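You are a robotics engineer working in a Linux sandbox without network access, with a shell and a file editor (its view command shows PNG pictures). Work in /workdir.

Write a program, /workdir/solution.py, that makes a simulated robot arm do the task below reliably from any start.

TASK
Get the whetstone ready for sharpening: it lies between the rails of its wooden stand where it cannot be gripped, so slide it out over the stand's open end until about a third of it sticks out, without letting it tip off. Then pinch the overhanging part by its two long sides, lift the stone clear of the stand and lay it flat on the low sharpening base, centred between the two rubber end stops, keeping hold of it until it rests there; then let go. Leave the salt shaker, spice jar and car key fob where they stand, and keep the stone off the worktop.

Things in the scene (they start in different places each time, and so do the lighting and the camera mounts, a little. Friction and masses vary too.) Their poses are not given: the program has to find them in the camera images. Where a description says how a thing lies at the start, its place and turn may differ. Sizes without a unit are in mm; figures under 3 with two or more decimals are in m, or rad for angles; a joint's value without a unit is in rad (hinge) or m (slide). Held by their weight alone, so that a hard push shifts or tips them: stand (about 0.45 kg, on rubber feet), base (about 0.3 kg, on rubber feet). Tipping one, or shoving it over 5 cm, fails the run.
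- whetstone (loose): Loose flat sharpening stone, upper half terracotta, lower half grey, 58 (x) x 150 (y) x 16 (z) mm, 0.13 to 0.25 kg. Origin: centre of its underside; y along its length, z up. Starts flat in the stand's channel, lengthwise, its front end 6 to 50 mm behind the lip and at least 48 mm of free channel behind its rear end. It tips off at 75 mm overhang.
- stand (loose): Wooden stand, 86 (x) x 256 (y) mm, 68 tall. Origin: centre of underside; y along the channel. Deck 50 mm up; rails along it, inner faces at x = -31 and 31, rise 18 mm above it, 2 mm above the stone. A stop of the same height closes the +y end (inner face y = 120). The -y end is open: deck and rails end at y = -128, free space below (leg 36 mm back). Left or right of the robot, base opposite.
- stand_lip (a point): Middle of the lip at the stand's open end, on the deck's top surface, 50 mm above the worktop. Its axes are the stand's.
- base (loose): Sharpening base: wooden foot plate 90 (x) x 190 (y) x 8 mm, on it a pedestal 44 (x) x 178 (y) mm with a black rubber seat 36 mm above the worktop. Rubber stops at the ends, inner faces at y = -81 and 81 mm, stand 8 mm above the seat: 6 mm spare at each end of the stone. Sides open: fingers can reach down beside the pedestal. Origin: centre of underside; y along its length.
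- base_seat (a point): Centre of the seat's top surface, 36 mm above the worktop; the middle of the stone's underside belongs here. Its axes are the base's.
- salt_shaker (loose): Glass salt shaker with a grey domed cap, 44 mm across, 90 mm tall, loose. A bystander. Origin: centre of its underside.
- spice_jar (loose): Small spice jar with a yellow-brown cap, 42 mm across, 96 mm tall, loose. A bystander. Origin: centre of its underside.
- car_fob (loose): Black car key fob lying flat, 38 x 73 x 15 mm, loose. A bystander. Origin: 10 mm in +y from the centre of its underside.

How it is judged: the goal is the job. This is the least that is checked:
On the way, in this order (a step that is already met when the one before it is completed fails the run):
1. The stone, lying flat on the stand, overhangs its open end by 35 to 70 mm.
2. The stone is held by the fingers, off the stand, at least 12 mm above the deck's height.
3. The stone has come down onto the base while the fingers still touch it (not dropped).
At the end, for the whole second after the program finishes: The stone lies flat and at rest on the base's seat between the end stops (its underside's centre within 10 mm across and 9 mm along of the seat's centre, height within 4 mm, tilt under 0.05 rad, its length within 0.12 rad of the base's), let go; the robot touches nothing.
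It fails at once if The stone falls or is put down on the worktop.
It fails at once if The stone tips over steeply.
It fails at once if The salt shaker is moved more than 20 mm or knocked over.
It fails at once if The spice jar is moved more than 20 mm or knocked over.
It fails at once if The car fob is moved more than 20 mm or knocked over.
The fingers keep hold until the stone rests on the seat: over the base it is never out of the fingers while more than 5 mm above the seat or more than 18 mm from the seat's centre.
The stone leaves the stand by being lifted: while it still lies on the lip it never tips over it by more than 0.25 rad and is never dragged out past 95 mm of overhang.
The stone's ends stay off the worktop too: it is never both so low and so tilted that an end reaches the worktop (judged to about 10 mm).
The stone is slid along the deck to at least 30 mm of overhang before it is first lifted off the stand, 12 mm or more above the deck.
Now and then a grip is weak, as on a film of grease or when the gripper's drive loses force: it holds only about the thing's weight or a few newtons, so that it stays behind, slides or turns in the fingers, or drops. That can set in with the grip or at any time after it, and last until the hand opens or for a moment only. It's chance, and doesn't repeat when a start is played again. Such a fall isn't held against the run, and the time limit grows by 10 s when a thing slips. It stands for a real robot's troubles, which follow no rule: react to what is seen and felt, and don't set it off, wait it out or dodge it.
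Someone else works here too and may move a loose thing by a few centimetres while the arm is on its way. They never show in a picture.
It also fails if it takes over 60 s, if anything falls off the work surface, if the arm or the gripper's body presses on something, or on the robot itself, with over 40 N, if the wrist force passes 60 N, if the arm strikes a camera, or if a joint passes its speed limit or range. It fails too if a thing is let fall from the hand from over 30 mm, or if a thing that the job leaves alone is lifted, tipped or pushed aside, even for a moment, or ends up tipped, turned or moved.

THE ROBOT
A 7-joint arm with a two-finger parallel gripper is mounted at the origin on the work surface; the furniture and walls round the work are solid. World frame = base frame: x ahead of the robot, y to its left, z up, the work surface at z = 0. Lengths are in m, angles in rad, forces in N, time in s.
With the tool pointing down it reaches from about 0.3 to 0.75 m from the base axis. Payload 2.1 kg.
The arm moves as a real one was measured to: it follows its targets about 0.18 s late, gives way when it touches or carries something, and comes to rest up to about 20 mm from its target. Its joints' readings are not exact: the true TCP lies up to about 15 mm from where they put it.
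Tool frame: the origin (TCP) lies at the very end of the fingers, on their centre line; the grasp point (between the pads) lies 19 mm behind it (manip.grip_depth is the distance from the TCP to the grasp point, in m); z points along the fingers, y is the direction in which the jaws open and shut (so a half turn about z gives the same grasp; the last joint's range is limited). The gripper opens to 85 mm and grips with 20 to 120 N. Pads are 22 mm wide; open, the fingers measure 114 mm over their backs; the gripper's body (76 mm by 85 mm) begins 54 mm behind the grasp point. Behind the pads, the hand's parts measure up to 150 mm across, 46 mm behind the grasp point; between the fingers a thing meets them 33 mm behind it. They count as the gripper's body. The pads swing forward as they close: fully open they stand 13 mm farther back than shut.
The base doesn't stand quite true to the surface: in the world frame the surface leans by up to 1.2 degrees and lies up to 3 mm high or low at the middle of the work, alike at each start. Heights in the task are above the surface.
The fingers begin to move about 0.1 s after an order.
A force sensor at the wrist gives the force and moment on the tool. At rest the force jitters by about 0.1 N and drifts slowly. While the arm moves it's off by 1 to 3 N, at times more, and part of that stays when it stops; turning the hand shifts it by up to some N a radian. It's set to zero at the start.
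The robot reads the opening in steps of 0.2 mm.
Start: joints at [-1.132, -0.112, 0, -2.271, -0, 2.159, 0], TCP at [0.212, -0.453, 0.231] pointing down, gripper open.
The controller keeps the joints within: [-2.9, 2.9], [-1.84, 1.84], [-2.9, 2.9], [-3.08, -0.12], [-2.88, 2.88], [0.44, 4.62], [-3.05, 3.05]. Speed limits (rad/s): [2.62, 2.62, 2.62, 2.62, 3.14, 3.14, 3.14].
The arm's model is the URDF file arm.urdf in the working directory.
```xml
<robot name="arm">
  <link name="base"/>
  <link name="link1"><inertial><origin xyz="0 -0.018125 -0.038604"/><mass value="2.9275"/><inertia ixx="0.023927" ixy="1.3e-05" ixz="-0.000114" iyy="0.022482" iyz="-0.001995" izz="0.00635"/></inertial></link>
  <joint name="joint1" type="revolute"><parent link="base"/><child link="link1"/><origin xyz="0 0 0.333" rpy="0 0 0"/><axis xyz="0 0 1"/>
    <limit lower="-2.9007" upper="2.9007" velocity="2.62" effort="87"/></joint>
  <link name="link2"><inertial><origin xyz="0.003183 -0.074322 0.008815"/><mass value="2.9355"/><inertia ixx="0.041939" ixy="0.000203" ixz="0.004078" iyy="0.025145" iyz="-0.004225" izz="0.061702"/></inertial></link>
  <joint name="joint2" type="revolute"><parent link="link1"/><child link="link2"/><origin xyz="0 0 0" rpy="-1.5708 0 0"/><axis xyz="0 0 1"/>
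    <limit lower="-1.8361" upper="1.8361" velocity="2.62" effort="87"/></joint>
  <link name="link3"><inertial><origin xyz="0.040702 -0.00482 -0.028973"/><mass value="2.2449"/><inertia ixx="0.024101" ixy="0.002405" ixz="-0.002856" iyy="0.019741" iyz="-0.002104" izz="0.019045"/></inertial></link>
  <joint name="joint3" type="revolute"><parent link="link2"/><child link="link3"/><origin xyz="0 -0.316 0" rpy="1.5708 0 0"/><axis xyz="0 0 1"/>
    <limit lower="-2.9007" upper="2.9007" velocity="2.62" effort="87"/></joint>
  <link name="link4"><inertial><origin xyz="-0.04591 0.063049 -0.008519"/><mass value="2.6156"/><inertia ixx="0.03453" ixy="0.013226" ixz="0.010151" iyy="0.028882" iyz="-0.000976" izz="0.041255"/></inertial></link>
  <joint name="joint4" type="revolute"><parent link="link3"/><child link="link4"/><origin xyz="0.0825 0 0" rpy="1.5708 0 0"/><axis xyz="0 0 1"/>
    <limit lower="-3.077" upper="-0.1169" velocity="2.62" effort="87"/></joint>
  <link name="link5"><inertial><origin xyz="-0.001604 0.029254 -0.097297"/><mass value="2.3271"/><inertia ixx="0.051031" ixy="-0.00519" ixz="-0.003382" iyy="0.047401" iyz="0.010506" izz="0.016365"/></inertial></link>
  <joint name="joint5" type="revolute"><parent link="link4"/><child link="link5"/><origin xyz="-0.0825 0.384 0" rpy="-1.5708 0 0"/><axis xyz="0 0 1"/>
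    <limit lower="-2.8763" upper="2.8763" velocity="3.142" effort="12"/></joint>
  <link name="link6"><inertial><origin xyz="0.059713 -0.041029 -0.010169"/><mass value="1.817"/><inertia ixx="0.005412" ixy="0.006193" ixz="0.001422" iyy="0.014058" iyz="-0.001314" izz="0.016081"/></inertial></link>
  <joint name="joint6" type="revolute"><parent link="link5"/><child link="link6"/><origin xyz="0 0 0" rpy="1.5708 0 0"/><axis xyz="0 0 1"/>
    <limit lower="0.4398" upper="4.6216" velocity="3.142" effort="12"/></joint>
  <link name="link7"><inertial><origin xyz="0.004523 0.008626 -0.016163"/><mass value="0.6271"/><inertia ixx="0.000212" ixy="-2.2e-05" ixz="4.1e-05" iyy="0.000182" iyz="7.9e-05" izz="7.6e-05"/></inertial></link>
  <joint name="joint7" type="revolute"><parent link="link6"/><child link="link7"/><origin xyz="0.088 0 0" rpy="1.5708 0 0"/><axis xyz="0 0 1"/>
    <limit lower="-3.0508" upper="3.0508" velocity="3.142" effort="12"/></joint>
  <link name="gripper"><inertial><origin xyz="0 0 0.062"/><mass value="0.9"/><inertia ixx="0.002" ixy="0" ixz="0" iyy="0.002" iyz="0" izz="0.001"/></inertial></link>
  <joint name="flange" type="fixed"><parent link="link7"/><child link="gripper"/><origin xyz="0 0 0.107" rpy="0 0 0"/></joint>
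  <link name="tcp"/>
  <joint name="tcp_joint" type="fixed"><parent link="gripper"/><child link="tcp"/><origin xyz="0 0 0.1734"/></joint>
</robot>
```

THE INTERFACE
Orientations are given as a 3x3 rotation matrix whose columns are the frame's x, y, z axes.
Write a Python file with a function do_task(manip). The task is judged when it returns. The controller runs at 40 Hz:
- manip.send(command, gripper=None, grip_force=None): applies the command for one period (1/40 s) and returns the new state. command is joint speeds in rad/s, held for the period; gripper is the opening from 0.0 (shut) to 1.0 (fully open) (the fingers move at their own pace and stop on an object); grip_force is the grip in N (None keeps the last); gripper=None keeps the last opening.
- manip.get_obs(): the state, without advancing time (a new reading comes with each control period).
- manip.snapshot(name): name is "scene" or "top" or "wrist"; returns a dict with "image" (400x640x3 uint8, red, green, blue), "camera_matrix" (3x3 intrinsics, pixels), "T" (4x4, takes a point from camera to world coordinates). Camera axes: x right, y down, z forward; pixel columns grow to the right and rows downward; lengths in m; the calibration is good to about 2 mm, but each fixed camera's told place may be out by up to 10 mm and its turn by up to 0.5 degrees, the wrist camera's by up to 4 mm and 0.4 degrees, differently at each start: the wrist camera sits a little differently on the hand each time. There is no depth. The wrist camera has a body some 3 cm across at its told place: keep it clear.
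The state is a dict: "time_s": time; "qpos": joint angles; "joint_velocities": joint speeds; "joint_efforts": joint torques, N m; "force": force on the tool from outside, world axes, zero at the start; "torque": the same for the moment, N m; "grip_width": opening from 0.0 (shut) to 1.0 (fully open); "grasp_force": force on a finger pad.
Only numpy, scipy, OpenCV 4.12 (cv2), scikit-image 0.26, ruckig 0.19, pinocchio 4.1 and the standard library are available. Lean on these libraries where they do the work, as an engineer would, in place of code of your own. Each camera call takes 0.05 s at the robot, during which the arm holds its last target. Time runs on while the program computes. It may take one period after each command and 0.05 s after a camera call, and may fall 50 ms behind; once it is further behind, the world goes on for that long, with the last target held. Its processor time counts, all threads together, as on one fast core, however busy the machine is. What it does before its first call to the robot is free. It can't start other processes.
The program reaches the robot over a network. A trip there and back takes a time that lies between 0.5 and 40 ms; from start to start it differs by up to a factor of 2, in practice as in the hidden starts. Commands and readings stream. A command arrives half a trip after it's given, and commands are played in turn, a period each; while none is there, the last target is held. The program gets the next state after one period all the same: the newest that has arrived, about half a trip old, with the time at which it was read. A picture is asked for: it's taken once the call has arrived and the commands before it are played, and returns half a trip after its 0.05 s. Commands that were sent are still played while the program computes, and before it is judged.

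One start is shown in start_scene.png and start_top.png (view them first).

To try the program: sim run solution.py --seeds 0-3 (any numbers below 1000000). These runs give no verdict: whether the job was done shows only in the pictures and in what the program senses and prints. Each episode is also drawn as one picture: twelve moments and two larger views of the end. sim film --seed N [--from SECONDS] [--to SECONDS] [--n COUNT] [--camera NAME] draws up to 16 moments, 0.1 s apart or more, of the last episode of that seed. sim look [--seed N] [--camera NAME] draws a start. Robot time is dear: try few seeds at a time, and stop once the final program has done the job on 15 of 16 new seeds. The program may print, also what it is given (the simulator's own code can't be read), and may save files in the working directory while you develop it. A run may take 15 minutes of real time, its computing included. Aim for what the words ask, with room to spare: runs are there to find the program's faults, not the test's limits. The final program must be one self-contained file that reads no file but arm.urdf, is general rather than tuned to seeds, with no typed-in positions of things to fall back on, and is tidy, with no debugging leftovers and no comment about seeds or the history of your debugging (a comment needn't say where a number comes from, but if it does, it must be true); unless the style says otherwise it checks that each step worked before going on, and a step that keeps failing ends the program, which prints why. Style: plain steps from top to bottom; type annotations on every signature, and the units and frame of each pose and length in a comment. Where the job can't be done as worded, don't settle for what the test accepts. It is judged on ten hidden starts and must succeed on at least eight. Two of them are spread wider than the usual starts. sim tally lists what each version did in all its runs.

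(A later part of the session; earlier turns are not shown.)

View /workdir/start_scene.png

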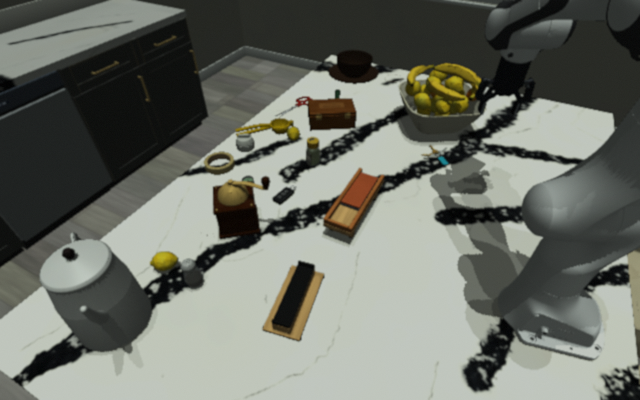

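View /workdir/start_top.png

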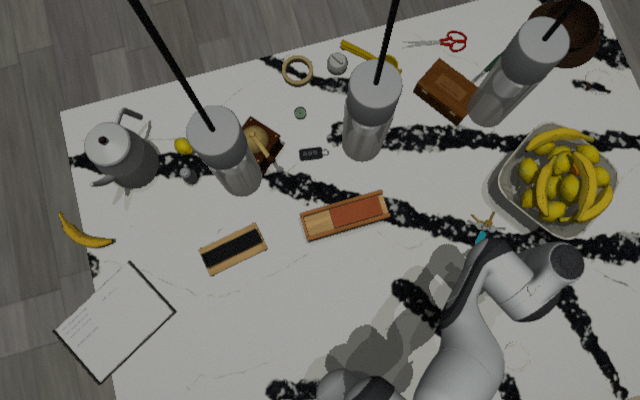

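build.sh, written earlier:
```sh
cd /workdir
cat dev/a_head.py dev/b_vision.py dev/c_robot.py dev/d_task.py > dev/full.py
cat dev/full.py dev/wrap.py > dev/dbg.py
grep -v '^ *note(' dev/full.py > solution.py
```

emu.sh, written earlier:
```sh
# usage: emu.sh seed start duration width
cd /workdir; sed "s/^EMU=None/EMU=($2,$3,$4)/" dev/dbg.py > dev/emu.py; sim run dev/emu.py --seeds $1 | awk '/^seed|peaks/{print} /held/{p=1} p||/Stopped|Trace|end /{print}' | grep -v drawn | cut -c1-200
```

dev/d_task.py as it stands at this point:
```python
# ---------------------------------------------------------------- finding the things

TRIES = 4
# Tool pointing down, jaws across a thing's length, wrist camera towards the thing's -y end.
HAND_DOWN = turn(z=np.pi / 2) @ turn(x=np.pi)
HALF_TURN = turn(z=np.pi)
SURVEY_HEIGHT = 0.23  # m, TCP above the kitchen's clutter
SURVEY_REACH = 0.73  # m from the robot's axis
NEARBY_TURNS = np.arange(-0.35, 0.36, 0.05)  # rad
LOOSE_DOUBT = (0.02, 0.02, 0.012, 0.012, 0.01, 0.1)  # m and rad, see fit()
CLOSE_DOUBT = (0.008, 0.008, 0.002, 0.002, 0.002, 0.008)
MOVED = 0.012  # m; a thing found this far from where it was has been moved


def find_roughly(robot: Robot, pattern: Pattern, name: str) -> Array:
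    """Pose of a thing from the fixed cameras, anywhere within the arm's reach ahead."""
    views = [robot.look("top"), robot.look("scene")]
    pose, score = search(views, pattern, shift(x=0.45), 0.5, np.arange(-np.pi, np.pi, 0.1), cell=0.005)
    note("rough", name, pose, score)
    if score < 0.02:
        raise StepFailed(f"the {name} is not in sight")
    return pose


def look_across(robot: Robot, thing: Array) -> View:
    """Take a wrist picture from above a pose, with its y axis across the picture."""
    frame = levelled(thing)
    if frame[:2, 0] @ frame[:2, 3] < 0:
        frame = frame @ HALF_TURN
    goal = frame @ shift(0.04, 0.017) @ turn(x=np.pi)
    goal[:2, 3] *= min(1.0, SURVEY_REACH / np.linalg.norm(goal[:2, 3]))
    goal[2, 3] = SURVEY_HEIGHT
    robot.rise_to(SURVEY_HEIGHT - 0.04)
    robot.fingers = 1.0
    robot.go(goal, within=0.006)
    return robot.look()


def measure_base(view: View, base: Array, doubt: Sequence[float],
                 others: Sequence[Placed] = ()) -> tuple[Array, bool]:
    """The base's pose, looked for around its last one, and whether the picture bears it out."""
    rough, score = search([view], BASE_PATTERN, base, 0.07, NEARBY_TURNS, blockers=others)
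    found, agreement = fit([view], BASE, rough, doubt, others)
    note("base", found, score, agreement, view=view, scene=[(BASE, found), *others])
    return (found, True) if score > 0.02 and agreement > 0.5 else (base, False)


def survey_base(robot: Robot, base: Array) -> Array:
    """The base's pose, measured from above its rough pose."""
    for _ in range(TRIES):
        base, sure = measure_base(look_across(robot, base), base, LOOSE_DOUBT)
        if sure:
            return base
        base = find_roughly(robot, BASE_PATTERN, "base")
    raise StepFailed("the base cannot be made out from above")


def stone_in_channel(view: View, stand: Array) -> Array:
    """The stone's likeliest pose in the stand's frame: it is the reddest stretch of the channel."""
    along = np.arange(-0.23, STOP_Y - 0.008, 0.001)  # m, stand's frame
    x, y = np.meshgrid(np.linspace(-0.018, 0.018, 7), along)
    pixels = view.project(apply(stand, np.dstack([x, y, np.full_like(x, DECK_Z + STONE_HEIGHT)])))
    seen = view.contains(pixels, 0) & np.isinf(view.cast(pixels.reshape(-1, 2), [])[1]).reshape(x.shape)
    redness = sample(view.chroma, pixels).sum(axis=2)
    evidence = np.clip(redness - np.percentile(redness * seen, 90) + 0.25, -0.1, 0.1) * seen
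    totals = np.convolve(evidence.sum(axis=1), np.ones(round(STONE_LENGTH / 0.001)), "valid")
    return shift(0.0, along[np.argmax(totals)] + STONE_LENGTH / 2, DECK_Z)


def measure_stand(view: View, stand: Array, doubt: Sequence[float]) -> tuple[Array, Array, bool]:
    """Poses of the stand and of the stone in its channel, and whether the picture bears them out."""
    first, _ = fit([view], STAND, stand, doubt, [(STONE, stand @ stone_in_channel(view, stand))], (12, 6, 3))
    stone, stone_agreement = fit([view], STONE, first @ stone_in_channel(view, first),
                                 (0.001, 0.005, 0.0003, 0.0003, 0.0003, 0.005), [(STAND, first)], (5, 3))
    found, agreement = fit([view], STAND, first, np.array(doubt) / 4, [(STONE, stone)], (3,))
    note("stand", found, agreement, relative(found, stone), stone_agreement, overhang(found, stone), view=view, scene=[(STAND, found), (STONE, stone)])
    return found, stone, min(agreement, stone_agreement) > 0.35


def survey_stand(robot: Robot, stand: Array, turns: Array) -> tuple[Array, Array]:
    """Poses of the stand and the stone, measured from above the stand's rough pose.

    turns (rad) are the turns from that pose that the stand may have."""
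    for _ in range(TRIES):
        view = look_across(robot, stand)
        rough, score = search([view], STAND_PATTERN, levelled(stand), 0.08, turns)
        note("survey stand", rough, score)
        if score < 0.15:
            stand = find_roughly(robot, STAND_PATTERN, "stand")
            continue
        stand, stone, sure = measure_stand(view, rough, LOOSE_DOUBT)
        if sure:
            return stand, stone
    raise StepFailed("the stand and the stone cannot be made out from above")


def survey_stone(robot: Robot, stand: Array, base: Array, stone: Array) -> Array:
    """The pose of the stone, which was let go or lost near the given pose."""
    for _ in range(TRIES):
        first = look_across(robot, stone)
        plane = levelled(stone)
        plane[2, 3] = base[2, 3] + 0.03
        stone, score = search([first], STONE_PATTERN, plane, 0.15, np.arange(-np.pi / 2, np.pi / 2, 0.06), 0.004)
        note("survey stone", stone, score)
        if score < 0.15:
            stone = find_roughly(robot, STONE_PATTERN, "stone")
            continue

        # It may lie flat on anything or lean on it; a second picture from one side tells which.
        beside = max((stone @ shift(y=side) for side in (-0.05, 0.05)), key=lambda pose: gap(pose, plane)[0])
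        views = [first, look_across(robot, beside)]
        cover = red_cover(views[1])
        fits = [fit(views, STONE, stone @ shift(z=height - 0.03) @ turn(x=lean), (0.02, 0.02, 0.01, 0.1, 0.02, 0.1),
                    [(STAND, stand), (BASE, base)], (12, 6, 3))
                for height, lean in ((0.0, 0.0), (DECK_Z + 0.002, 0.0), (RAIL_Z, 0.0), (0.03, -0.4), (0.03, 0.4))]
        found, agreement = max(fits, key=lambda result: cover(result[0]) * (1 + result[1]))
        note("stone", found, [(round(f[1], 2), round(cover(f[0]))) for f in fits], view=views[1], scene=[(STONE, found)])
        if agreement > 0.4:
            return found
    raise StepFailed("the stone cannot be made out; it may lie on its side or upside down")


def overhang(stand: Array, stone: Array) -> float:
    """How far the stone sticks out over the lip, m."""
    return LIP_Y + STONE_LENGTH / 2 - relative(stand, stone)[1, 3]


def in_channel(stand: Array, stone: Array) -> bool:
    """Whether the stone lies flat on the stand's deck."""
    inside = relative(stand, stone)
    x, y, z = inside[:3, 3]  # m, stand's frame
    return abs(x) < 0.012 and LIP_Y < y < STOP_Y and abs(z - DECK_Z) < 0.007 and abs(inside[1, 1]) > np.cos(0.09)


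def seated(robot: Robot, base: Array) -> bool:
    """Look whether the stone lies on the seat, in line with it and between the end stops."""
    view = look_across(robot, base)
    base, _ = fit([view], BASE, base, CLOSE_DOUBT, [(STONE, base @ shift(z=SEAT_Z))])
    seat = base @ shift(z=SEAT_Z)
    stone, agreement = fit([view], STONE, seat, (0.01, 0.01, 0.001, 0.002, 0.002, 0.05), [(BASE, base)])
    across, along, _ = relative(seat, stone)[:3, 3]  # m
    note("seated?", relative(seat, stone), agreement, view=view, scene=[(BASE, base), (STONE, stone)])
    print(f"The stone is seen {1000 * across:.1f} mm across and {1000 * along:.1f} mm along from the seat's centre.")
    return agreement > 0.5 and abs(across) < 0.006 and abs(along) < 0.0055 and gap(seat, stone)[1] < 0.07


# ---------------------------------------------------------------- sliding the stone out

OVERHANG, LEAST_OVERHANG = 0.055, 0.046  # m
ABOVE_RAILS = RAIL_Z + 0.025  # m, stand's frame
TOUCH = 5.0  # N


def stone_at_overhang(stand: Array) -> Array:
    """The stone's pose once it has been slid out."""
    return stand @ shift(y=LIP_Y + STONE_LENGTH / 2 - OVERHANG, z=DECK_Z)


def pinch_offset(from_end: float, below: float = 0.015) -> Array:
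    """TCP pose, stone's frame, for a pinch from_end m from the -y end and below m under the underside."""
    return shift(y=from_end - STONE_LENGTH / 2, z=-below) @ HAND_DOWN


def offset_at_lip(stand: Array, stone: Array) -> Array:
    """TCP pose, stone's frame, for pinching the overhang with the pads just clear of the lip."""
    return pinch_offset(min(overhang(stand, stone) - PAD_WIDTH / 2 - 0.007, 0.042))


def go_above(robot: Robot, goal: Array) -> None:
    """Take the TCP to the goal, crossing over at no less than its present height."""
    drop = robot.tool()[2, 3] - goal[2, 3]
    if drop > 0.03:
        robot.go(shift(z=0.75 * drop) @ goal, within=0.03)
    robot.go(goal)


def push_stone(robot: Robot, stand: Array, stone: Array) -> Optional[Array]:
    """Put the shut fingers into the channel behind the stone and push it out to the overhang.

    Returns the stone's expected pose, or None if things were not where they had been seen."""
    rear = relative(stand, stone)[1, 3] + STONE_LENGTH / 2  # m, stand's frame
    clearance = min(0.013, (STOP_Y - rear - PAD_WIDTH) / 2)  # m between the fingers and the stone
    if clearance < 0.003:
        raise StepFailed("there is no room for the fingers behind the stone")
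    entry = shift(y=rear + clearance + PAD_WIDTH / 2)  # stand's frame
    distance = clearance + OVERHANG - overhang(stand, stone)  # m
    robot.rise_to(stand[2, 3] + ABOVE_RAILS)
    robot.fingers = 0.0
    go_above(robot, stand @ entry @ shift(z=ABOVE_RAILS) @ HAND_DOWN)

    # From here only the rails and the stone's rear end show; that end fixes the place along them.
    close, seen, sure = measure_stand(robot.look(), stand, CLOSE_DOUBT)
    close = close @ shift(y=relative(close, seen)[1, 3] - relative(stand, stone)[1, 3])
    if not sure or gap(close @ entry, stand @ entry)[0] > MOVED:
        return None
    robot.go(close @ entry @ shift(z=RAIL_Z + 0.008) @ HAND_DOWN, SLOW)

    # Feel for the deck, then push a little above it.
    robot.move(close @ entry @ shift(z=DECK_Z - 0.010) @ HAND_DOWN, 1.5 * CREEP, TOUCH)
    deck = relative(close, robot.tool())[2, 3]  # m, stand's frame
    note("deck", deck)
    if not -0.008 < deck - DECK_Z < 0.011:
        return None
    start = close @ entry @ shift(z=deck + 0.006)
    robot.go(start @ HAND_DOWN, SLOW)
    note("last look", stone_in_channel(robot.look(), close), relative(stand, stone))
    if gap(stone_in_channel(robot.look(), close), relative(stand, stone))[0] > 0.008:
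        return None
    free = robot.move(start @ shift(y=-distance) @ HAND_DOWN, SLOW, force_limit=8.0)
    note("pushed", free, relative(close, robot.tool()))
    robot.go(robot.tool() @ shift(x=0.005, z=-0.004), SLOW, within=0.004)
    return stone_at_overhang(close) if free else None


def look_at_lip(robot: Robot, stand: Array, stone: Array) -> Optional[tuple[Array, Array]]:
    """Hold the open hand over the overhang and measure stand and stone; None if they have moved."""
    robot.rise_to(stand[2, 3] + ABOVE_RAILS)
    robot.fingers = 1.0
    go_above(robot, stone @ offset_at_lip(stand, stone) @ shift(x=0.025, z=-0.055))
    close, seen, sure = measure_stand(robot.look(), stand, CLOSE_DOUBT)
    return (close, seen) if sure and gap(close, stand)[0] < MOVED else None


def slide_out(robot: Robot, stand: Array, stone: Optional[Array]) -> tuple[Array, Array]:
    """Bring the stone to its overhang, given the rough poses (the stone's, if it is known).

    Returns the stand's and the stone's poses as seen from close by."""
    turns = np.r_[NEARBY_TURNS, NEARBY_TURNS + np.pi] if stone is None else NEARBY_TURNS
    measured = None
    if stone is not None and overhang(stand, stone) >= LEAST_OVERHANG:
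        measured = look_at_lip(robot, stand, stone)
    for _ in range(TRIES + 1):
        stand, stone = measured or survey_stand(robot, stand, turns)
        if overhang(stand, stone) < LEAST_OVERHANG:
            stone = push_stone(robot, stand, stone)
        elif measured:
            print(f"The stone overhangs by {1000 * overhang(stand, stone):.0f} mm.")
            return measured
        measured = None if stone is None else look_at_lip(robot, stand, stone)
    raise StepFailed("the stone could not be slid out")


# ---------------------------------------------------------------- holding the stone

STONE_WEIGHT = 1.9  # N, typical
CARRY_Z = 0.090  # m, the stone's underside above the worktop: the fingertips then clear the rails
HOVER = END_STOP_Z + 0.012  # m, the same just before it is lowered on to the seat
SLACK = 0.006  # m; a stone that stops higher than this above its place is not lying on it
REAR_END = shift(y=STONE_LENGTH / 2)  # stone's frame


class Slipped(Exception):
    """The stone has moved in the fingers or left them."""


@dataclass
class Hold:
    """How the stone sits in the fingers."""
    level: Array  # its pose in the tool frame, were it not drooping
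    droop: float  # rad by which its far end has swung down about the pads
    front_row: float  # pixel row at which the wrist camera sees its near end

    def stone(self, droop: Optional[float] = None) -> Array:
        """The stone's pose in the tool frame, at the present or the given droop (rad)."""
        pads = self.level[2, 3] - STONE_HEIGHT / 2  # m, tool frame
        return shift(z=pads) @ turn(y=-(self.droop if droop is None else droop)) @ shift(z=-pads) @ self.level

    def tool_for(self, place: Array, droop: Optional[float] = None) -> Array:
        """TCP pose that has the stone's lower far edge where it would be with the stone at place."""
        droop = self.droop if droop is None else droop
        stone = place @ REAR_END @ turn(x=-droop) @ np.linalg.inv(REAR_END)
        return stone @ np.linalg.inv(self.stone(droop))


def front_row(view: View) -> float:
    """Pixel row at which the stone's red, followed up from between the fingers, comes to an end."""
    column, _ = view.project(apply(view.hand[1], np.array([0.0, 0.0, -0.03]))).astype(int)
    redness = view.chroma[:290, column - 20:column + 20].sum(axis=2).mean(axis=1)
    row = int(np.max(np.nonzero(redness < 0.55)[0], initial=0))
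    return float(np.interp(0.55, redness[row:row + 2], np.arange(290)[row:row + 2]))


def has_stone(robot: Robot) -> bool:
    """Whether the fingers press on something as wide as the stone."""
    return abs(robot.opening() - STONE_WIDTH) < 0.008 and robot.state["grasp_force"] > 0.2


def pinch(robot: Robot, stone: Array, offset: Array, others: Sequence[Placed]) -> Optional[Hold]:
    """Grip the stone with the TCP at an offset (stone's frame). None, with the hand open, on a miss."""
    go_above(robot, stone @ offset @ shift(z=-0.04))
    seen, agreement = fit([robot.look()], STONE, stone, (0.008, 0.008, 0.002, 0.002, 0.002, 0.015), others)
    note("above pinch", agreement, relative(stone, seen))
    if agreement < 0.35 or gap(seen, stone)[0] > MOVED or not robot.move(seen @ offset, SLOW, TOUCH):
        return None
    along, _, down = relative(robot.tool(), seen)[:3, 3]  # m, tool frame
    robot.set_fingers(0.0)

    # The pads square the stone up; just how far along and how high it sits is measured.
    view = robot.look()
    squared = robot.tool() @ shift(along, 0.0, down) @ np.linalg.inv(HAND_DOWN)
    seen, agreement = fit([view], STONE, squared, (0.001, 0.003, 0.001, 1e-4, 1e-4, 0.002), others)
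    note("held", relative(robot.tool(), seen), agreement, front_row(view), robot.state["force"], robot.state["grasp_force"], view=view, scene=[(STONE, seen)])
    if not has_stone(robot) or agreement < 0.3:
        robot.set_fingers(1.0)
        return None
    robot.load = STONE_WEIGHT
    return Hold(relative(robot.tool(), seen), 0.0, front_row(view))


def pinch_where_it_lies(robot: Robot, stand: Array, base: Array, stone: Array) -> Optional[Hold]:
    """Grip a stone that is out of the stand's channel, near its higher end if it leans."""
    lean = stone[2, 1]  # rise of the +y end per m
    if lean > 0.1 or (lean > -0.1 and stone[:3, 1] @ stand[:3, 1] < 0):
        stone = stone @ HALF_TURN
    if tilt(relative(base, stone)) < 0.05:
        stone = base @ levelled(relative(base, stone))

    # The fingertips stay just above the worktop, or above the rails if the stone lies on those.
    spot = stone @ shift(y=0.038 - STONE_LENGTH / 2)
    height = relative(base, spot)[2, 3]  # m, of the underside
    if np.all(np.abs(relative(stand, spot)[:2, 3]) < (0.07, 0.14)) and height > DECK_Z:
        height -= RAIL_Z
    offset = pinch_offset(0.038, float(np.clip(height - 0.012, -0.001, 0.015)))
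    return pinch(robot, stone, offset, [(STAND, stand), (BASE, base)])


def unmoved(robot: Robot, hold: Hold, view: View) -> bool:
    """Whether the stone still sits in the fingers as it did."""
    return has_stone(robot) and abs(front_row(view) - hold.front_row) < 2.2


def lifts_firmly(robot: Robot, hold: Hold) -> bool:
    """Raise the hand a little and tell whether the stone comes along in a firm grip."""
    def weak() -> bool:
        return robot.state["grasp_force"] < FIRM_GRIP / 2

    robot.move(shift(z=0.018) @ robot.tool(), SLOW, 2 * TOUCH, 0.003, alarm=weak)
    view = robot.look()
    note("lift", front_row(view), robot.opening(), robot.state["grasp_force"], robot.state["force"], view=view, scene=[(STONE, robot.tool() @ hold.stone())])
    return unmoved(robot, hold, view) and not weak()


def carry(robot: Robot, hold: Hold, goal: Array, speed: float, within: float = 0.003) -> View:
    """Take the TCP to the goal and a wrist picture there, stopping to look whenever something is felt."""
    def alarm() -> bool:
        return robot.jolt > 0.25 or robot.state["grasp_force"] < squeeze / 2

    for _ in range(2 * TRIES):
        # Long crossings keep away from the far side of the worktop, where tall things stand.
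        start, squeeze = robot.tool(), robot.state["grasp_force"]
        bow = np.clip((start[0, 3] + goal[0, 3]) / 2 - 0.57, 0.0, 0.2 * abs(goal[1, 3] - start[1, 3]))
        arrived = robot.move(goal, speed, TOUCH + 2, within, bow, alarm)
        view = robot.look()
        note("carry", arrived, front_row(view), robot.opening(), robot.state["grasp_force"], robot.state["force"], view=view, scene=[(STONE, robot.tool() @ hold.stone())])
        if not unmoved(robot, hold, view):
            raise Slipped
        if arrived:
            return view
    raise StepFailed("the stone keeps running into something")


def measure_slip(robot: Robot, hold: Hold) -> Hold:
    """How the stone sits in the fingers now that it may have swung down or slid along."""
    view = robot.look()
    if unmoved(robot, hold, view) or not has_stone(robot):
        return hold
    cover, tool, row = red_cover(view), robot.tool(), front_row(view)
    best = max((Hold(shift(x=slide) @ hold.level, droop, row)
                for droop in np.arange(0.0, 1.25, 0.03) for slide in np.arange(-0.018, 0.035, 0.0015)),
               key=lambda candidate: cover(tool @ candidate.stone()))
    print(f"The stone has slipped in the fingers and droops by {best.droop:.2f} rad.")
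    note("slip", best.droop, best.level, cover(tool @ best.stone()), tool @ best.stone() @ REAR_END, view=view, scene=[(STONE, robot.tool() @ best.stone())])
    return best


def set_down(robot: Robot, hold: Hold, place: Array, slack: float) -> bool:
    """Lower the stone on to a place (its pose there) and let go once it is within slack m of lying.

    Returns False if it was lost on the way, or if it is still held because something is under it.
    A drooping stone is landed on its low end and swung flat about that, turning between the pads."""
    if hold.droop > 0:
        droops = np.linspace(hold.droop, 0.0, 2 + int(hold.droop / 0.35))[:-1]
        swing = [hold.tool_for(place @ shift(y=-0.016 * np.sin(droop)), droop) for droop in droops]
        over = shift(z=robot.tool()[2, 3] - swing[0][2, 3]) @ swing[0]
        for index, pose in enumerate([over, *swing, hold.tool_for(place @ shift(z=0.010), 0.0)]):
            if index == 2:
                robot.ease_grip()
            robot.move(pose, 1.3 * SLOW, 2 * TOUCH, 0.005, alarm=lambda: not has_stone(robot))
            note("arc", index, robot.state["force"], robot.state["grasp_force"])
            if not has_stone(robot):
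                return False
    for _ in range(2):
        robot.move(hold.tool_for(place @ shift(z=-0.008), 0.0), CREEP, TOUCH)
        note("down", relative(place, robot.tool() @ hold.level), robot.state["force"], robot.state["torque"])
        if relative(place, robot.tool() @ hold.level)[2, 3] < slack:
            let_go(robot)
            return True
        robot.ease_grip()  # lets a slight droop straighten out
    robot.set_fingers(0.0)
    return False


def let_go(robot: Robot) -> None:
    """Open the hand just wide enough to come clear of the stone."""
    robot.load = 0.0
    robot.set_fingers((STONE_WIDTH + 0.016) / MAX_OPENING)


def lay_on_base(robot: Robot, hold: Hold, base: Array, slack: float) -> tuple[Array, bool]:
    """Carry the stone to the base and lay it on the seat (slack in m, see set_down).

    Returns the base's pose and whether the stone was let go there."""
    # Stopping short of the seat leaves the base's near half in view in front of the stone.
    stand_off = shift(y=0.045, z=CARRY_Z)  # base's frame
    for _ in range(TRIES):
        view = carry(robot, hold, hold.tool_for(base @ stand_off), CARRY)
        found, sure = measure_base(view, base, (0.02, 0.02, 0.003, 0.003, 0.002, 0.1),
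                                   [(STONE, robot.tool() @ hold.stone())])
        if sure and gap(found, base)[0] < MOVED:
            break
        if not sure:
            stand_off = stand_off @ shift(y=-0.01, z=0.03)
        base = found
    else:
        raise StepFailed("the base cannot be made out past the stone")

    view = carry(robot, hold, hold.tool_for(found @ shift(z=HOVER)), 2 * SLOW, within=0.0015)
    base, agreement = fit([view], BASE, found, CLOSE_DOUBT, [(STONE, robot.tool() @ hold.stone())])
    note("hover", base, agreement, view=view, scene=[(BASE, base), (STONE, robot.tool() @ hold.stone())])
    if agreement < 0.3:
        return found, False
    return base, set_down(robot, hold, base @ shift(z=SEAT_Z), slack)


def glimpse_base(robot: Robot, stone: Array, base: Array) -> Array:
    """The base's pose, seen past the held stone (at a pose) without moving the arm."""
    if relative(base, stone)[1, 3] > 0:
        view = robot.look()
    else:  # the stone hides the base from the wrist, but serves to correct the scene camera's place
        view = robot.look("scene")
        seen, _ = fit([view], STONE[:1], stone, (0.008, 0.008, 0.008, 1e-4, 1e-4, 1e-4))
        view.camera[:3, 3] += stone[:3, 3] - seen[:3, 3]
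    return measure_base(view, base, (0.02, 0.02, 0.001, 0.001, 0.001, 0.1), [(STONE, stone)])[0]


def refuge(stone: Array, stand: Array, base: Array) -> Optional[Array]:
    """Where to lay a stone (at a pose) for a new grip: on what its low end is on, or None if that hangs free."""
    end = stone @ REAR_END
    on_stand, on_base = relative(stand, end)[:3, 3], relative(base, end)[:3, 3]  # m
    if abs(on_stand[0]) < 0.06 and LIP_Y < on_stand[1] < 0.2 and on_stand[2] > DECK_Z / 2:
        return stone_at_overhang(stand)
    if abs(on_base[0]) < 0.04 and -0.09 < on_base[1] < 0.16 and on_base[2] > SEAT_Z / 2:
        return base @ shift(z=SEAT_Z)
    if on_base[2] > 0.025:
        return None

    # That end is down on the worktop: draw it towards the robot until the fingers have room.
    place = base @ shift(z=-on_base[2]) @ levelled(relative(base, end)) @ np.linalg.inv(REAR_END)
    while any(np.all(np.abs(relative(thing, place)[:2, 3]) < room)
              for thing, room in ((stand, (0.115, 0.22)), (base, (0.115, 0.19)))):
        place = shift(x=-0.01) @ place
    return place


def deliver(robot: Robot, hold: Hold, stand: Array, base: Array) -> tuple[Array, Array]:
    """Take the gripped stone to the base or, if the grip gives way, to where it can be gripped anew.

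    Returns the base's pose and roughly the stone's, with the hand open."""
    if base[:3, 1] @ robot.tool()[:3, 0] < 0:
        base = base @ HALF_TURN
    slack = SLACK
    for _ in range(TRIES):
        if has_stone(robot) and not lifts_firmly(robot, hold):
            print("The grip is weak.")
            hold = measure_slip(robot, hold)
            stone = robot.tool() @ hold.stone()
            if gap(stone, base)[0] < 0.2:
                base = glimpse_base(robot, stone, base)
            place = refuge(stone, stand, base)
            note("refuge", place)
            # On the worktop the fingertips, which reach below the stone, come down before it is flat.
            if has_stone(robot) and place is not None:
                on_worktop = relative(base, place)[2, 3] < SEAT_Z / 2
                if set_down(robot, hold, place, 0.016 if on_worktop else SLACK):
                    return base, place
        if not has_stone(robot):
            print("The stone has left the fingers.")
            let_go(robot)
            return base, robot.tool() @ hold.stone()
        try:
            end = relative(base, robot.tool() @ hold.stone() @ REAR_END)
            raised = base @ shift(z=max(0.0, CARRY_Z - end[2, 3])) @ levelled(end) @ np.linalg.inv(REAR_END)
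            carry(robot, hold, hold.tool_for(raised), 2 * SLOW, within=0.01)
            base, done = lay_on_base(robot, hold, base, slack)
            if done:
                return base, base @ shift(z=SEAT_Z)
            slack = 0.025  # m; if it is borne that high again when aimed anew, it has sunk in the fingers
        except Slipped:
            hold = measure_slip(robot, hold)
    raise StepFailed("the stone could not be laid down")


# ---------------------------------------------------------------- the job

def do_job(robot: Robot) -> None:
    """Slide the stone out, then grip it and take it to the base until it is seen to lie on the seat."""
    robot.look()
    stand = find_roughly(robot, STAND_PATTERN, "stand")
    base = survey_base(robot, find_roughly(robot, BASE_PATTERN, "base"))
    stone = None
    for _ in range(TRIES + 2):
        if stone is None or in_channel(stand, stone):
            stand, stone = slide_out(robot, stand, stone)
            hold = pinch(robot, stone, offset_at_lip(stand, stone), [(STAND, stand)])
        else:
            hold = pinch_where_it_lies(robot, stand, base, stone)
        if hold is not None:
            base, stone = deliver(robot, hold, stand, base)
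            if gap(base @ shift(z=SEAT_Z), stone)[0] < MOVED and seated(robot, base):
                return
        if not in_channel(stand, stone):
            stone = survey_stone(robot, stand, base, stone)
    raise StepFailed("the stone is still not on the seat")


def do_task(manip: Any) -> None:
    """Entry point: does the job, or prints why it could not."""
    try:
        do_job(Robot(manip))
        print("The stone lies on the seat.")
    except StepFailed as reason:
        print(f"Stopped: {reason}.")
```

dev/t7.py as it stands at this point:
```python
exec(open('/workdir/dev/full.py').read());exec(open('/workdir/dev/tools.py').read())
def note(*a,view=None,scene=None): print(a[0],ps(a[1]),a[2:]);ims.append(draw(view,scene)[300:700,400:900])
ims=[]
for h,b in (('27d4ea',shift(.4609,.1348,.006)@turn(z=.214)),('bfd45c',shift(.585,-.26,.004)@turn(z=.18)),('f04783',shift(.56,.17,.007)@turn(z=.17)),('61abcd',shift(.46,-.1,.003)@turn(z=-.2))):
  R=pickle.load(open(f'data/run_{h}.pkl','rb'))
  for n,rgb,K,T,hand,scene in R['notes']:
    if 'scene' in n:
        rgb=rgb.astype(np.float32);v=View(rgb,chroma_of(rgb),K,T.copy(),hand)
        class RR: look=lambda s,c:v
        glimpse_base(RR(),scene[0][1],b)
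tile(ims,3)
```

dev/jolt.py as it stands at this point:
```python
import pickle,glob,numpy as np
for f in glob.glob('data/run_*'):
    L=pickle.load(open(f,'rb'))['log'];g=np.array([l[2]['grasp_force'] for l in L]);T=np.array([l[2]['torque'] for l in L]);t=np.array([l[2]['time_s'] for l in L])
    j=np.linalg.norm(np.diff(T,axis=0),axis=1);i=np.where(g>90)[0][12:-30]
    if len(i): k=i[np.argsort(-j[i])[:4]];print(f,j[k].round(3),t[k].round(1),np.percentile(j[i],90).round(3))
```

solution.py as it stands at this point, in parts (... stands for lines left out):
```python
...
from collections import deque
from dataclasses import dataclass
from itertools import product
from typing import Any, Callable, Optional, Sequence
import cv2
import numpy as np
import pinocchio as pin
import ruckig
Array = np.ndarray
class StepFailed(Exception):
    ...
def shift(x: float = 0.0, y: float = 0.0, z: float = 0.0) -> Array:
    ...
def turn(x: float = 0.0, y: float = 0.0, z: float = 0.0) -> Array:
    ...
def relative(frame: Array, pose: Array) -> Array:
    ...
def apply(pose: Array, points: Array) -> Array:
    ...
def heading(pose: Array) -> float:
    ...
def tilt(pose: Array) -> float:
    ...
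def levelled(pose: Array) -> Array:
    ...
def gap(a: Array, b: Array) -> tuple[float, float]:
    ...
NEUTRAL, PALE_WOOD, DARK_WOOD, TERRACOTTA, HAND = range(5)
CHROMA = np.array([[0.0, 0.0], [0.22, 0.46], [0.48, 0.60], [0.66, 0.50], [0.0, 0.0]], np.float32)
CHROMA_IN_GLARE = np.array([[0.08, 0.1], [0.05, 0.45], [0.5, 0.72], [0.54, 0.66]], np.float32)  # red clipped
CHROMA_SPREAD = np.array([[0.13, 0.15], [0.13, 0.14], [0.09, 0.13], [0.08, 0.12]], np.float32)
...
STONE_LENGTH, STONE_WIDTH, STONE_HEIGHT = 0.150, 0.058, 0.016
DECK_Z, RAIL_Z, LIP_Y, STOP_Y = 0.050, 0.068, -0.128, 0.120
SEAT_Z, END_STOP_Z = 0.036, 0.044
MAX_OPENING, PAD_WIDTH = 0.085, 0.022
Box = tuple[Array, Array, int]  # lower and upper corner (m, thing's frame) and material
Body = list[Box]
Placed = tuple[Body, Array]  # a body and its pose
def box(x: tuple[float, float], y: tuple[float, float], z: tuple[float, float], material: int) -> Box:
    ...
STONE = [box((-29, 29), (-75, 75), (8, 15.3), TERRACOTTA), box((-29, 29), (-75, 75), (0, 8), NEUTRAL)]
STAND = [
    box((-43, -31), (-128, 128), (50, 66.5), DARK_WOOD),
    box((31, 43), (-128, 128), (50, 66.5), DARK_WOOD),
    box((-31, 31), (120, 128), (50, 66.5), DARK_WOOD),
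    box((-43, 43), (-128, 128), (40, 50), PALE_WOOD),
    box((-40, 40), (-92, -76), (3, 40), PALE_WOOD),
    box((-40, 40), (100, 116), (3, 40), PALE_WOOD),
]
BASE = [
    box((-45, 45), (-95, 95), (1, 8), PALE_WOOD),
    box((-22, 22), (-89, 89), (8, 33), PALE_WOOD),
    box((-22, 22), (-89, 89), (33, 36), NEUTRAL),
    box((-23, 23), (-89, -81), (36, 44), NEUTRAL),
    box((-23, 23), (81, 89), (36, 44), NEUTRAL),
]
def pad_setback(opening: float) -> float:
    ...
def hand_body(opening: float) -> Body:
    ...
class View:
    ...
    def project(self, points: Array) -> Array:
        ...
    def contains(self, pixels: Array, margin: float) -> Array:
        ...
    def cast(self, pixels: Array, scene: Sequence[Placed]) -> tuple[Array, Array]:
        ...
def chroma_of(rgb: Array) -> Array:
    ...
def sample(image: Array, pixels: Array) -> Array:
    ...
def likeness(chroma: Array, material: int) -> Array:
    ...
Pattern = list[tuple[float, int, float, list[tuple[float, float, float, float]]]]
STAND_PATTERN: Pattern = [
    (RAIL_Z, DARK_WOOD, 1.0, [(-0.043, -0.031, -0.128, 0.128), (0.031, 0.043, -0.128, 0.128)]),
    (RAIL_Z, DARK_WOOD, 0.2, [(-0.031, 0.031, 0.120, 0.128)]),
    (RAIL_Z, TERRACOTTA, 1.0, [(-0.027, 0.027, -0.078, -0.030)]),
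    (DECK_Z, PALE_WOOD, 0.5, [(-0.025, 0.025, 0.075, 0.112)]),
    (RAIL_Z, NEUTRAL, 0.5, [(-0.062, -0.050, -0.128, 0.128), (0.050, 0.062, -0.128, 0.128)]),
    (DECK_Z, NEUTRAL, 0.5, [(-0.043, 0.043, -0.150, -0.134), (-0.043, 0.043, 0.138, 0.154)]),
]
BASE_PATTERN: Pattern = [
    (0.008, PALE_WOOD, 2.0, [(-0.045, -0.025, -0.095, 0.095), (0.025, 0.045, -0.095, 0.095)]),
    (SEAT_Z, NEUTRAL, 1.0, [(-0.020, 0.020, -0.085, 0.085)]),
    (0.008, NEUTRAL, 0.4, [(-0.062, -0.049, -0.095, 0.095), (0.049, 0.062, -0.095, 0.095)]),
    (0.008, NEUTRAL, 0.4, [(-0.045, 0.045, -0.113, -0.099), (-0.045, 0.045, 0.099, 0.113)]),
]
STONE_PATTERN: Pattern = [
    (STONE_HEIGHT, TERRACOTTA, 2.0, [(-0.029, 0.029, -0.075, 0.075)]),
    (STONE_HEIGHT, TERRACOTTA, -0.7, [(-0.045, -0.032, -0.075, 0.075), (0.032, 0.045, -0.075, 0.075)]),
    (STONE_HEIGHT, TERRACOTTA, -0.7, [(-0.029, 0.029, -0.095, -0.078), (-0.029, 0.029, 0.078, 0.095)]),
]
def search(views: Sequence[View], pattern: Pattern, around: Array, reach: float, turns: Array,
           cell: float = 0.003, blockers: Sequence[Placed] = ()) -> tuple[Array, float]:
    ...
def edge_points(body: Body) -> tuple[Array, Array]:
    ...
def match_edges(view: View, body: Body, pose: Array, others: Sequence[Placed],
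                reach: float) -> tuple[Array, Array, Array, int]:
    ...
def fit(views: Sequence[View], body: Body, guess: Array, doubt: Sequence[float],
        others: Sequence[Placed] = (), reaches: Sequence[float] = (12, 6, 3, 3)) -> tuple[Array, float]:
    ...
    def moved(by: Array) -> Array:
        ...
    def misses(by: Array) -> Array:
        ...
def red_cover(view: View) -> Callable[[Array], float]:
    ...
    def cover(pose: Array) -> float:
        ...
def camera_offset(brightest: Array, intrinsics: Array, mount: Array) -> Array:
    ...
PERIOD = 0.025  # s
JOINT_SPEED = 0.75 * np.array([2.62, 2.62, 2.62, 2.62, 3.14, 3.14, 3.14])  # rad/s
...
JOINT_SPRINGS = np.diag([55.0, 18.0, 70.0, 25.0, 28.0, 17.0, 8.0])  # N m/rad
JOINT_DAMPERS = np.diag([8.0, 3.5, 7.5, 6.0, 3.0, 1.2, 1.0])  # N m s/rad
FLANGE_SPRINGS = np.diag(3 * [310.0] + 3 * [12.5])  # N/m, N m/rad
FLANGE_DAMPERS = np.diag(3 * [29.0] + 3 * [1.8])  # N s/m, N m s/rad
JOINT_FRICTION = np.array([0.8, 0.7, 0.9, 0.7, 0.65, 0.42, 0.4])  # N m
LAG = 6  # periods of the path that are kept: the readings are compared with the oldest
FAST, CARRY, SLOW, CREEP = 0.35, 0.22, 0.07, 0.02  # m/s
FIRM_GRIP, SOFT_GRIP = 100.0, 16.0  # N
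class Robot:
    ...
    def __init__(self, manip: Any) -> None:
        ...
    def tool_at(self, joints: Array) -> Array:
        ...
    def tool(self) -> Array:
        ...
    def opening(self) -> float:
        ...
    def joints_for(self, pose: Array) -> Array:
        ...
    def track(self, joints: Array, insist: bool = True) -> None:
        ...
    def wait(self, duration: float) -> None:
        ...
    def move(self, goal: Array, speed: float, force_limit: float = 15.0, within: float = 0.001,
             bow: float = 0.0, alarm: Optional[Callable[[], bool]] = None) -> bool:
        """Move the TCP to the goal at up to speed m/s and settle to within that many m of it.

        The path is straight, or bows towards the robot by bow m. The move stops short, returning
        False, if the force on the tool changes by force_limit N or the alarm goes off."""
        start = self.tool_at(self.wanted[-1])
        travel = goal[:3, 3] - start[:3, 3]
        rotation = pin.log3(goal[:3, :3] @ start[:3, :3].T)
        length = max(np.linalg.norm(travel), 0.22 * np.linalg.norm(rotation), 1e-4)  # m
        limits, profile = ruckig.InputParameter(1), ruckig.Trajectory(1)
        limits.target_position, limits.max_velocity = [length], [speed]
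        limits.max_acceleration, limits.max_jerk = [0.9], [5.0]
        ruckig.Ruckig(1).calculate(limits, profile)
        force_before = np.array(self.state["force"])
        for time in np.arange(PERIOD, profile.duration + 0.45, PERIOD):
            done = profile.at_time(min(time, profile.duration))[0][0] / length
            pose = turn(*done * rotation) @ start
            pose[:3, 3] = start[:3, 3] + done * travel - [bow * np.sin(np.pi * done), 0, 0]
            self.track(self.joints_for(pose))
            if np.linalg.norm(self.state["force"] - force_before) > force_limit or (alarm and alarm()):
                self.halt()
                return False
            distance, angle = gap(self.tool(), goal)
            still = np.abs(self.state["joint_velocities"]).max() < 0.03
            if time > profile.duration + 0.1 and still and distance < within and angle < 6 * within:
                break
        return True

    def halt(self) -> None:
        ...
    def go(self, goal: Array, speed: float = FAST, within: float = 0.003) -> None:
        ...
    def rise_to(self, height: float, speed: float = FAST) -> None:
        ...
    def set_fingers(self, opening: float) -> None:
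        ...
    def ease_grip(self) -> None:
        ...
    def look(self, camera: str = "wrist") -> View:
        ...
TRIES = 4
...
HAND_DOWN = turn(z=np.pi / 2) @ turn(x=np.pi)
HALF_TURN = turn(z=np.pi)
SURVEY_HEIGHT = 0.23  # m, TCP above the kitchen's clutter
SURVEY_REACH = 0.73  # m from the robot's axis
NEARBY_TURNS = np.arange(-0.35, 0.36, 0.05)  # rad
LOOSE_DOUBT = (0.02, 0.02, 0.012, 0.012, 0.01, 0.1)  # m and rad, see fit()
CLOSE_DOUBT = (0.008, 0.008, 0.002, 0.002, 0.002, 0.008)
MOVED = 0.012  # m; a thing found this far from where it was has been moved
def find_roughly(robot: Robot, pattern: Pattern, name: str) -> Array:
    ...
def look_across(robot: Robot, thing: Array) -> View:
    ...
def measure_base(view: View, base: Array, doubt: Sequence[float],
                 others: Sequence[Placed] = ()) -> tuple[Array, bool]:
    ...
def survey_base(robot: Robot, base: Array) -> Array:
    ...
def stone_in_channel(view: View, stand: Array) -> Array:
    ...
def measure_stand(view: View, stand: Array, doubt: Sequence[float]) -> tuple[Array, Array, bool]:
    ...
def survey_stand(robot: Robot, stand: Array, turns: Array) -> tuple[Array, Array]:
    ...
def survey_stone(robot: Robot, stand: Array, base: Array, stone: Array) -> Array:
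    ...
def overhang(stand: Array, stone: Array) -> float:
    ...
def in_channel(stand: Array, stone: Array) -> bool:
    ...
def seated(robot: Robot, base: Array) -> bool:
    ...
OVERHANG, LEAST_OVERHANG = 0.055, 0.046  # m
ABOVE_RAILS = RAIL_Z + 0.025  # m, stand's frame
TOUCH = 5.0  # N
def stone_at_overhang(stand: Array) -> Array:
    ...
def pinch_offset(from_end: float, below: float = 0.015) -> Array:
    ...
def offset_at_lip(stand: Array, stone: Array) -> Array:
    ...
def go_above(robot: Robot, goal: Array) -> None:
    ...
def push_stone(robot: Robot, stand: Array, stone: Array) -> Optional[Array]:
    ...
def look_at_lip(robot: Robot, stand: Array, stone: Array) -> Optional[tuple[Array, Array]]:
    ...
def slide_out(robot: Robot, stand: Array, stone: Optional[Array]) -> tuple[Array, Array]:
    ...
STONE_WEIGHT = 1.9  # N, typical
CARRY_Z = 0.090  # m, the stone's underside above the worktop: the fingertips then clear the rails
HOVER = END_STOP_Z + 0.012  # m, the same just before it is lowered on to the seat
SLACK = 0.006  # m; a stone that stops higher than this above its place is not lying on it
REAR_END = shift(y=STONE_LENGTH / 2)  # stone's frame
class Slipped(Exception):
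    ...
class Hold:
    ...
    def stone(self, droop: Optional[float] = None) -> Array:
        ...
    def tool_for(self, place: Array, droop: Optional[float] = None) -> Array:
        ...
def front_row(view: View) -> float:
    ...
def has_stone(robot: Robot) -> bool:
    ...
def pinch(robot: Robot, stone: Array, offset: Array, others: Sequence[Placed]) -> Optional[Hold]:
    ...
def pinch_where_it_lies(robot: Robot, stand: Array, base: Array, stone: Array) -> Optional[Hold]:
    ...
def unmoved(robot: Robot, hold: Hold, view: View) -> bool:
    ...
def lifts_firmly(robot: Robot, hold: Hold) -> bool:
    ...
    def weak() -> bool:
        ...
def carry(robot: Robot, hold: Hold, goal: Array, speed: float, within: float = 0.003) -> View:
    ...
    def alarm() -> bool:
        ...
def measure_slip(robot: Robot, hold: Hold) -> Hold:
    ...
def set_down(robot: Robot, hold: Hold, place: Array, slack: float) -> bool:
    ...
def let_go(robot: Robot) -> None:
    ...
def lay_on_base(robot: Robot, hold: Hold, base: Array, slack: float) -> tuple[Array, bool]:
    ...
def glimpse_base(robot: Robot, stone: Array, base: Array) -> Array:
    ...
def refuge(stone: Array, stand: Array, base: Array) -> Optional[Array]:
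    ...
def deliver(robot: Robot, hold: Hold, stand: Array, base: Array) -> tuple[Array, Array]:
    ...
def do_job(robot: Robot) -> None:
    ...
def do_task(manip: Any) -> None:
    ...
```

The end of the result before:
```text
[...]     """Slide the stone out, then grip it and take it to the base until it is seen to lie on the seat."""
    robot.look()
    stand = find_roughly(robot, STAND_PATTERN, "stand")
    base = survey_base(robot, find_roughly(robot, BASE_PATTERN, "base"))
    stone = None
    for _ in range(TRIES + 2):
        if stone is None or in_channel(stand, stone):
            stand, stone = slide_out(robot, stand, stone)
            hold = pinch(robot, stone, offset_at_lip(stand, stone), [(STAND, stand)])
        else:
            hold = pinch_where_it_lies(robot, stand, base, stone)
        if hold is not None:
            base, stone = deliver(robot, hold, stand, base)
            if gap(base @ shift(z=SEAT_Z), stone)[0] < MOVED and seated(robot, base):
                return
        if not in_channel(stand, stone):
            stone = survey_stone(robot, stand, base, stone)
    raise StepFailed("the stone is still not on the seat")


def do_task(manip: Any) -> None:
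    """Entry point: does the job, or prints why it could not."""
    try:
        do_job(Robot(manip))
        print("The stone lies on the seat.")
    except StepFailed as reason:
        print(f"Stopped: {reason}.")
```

```bash
cd /workdir; python3 - <<'E'
def sub(a,b):
    global s
    assert a in s,a
    s=s.replace(a,b)
s=open('dev/d_task.py').read()
i=s.index("    for _ in range(TRIES):\n        view = carry(robot, hold, hold.tool_for(base @ stand_off)");j=s.index("def glimpse_base")
s=s[:i]+'''    for _ in range(TRIES + 1):
        view = carry(robot, hold, hold.tool_for(base @ stand_off), CARRY)
        aimed_at = base
        base, sure = measure_base(view, base, SHIFTED_DOUBT, [(STONE, robot.tool() @ hold.stone())])
        if not sure:
            stand_off = stand_off @ shift(y=-0.01, z=0.03)
        if not sure or gap(base, aimed_at)[0] > MOVED:
            continue

        # Just above the seat, the near end stop and the stone's end show side by side.
        view = carry(robot, hold, hold.tool_for(base @ shift(z=HOVER)), 2 * SLOW, within=0.0015)
        held = [(STONE, robot.tool() @ hold.stone())]
        close, agreement = fit([view], BASE, base, CLOSE_DOUBT, held)
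        note("hover", close, agreement, view=view, scene=[(BASE, close), *held])
        if agreement < 0.75:
            base, _ = measure_base(view, base, SHIFTED_DOUBT, held)
        if agreement > 0.3 and gap(base, close)[0] < MOVED:
            return close, set_down(robot, hold, close @ shift(z=SEAT_Z), slack)
    raise StepFailed("the base cannot be made out past the stone")


'''+s[j:]
sub("CLOSE_DOUBT = ","SHIFTED_DOUBT = (0.02, 0.02, 0.003, 0.003, 0.002, 0.1)\nCLOSE_DOUBT = ")
sub("shift(z=0.75 * drop)","shift(z=drop)")
sub("crossing over at no less than its present height.","crossing over at its present height if that is much higher.")
sub("SURVEY_HEIGHT - 0.04","SURVEY_HEIGHT - 0.02");sub("on_base[2] > 0.025","on_base[2] > 0.02")
sub('''    """Grip the stone with the TCP at an offset (stone's frame). None, with the hand open, on a miss."""
''','''    """Grip the stone with the TCP at an offset (stone's frame). None, with the hand open, on a miss."""
''')
sub("up to speed m/s","up to speed m/s") if False else None
sub('''    """Take the TCP to the goal and a wrist picture there, stopping to look whenever something is felt."""''','''    """Take the TCP to the goal (speed in m/s, within in m) and a wrist picture there.

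    It stops to look whenever something is felt, and raises Slipped if the stone has moved."""''')
sub("    end = stone @ REAR_END\n","    end = stone @ REAR_END\n")
sub('''@ hold.stone() @ REAR_END)
            raised''','''@ hold.stone() @ REAR_END)  # base's frame
            raised''')
open('dev/d_task.py','w').write(s)
E
sh dev/build.sh; cat > dev/t8.py <<'E'
exec(open('/workdir/dev/full.py').read());exec(open('/workdir/dev/tools.py').read())
def note(*a,**k): pass
rng=np.random.default_rng(0);miss=n_=0
for f in glob.glob('data/run_*'):
  for n,rgb,K,T,hand,scene in pickle.load(open(f,'rb'))['notes']:
    if 'hover' in n:
        rgb=rgb.astype(np.float32);v=View(rgb,chroma_of(rgb),K,T,hand);true=scene[0][1];o=[]
        for d in [(0,0),(.02,0),(-.02,0),(0,.02),(0,-.02),(.012,.012)]:
            b=true@shift(*d);c,a=fit([v],BASE,b,CLOSE_DOUBT,scene[1:])
            if a<.75 or d==(0,0): b,_=measure_base(v,b,SHIFTED_DOUBT,scene[1:])
            o.append(f"{a:.2f}"+(f" go({gap(c,true)[0]*1e3:.0f})" if a>.3 and gap(b,c)[0]<MOVED else " redo"))
        print(f[9:15],*o,sep=' | ');break
E
python3 dev/t8.py; sh dev/emu.sh 2 2.55 99 57.85
```

```text
433b14 | 0.61 go(0) | 0.30 redo | 0.30 redo | 0.20 redo | 0.09 redo | 0.10 redo
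3ffb0c | 0.86 go(0) | 0.45 redo | 0.46 redo | 0.16 redo | 0.24 redo | 0.08 redo
f91649 | 0.88 go(0) | 0.47 redo | 0.44 redo | 0.15 redo | 0.25 redo | 0.09 redo
fd2ef8 | 0.86 go(0) | 0.48 redo | 0.47 redo | 0.16 redo | 0.10 redo | 0.13 redo
778d96 | 0.86 go(0) | 0.47 redo | 0.47 redo | 0.29 redo | 0.15 redo | 0.24 redo
de2d86 | 0.71 go(0) | 0.35 redo | 0.38 redo | 0.17 redo | 0.27 redo | 0.09 redo
c5848b | 0.84 go(0) | 0.46 redo | 0.45 redo | 0.16 redo | 0.24 redo | 0.03 redo
f04783 | 0.88 go(0) | 0.45 redo | 0.44 redo | 0.19 redo | 0.24 redo | 0.12 redo
7c82ad | 0.85 go(0) | 0.47 redo | 0.46 redo | 0.17 redo | 0.10 redo | 0.13 redo
7cd9c2 | 0.72 go(0) | 0.28 redo | 0.38 redo | 0.20 redo | 0.09 redo | 0.13 redo
311058 | 0.86 go(0) | 0.46 redo | 0.47 redo | 0.19 redo | 0.26 redo | 0.13 redo
61abcd | 0.87 go(0) | 0.46 redo | 0.42 redo | 0.20 redo | 0.25 redo | 0.09 redo
bfd45c | 0.87 go(0) | 0.40 redo | 0.41 redo | 0.30 redo | 0.44 redo | 0.30 redo
6e7b7b | 0.86 go(0) | 0.46 redo | 0.42 redo | 0.15 redo | 0.12 redo | 0.00 redo
1e8c31 | 0.86 go(0) | 0.49 redo | 0.43 redo | 0.16 redo | 0.22 redo | 0.12 redo
seed 2: ran (45.63 s, 2.12 s of it while the program computed)
  peaks (forces smoothed over 0.04 s; joint_speed as a share of its limit): {'wrist_N': 26.23, 'joint_speed': 0.61}; upsets: ['base was moved 19 mm at 16.6 s']
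     17.2 held [ 41.1   0.  -14.7] h-1.572 n[-0. -0.] 1.0000 201.3659 [-0.221  0.44   1.792] 105.9449
     18.2 lift 201.4766 0.0562 106.0604 [-0.221  0.29  -1.655]
     18.9 carry True 201.5018 0.0562 106.0477 [-0.023  0.25  -1.57 ]
     19.7 EMULATED weak grip (2.55, 99, 57.85)
     20.2 carry False 242.7783 0.0579 7.6121 [ 0.261  0.067 -1.892]
    The stone has slipped in the fingers and droops by 0.75 rad.
     20.2 slip 0.7500 [ 36.6   0.  -14.7] h-1.572 n[-0. -0.] 1020.6985 [471.1  28.1  19.7] h-0.219 n[0.137 0.668]
     20.7 lift 243.3437 0.0579 7.6335 [-0.31   0.039 -1.87 ]
    The grip is weak.
     20.7 base [481.  -89.6   3.7] h-0.218 n[-0.007  0.002] 0.7224 0.9823
     20.7 refuge [365.2 -40.9   3.5] h-0.201 n[-0.007  0.002]
     22.4 arc 0 [-0.187  0.102 -1.767] 7.6453
     23.0 arc 1 [-0.847  0.177 -1.846] 7.6379
     23.7 arc 2 [-0.143  0.426 -0.876] 0.5820
     24.4 arc 3 [-0.417 -0.216 -0.721] 1.0141
     24.9 arc 4 [ 0.191  0.227 -0.716] 1.0047
     25.5 down [0.8 0.5 8.7] h-0.000 n[-0.004  0.   ] [-5.827  1.48   7.68 ] [0.324 1.288 0.01 ]
     29.0 survey stone [366.  -37.   33.7] h-0.152 n[0. 0.] 0.6415
     30.1 stone [369.9 -42.8   1.3] h-0.214 n[-0.005 -0.025] [(0.97, 688), (0.96, 688), (0.95, 688), (0.93, 688), (0.97, 695)]
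     33.3 above pinch 0.8721 [-4.3  5.8 -0.3] h0.006 n[-0.  0.]
     35.1 held [36.6  0.5  2.3] h-1.571 n[-0. -0.] 0.7627 181.0733 [-0.268  0.379 -2.012] 108.3874
     35.8 lift 181.0734 0.0548 108.3821 [ 0.183  0.174 -1.664]
     36.9 carry True 181.0974 0.0548 108.3848 [-0.136  0.112 -1.742]
     38.0 carry True 181.0727 0.0548 108.3816 [ 0.017  0.126 -1.787]
     38.0 base [479.4 -93.9   2.4] h-0.220 n[-0.008  0.002] 0.3958 0.8526
     39.4 carry True 181.0584 0.0548 108.3805 [-0.226 -0.013 -1.862]
     39.4 hover [478.9 -93.6   1.5] h-0.217 n[-0.008  0.002] 0.8783
     40.8 down [0.3 0.5 2.6] h-0.001 n[0.001 0.001] [-1.736  0.633  0.681] [0.038 0.391 0.01 ]
     44.1 seated? [-1.4  0.5  0.7] h0.008 n[-0.  0.] 1.0000
    The stone is seen -1.4 mm across and 0.5 mm along from the seat's centre.
    The stone lies on the seat.
    end 44.1 61abcd cam [-2.4  0.8 -1.2]
1 run
```

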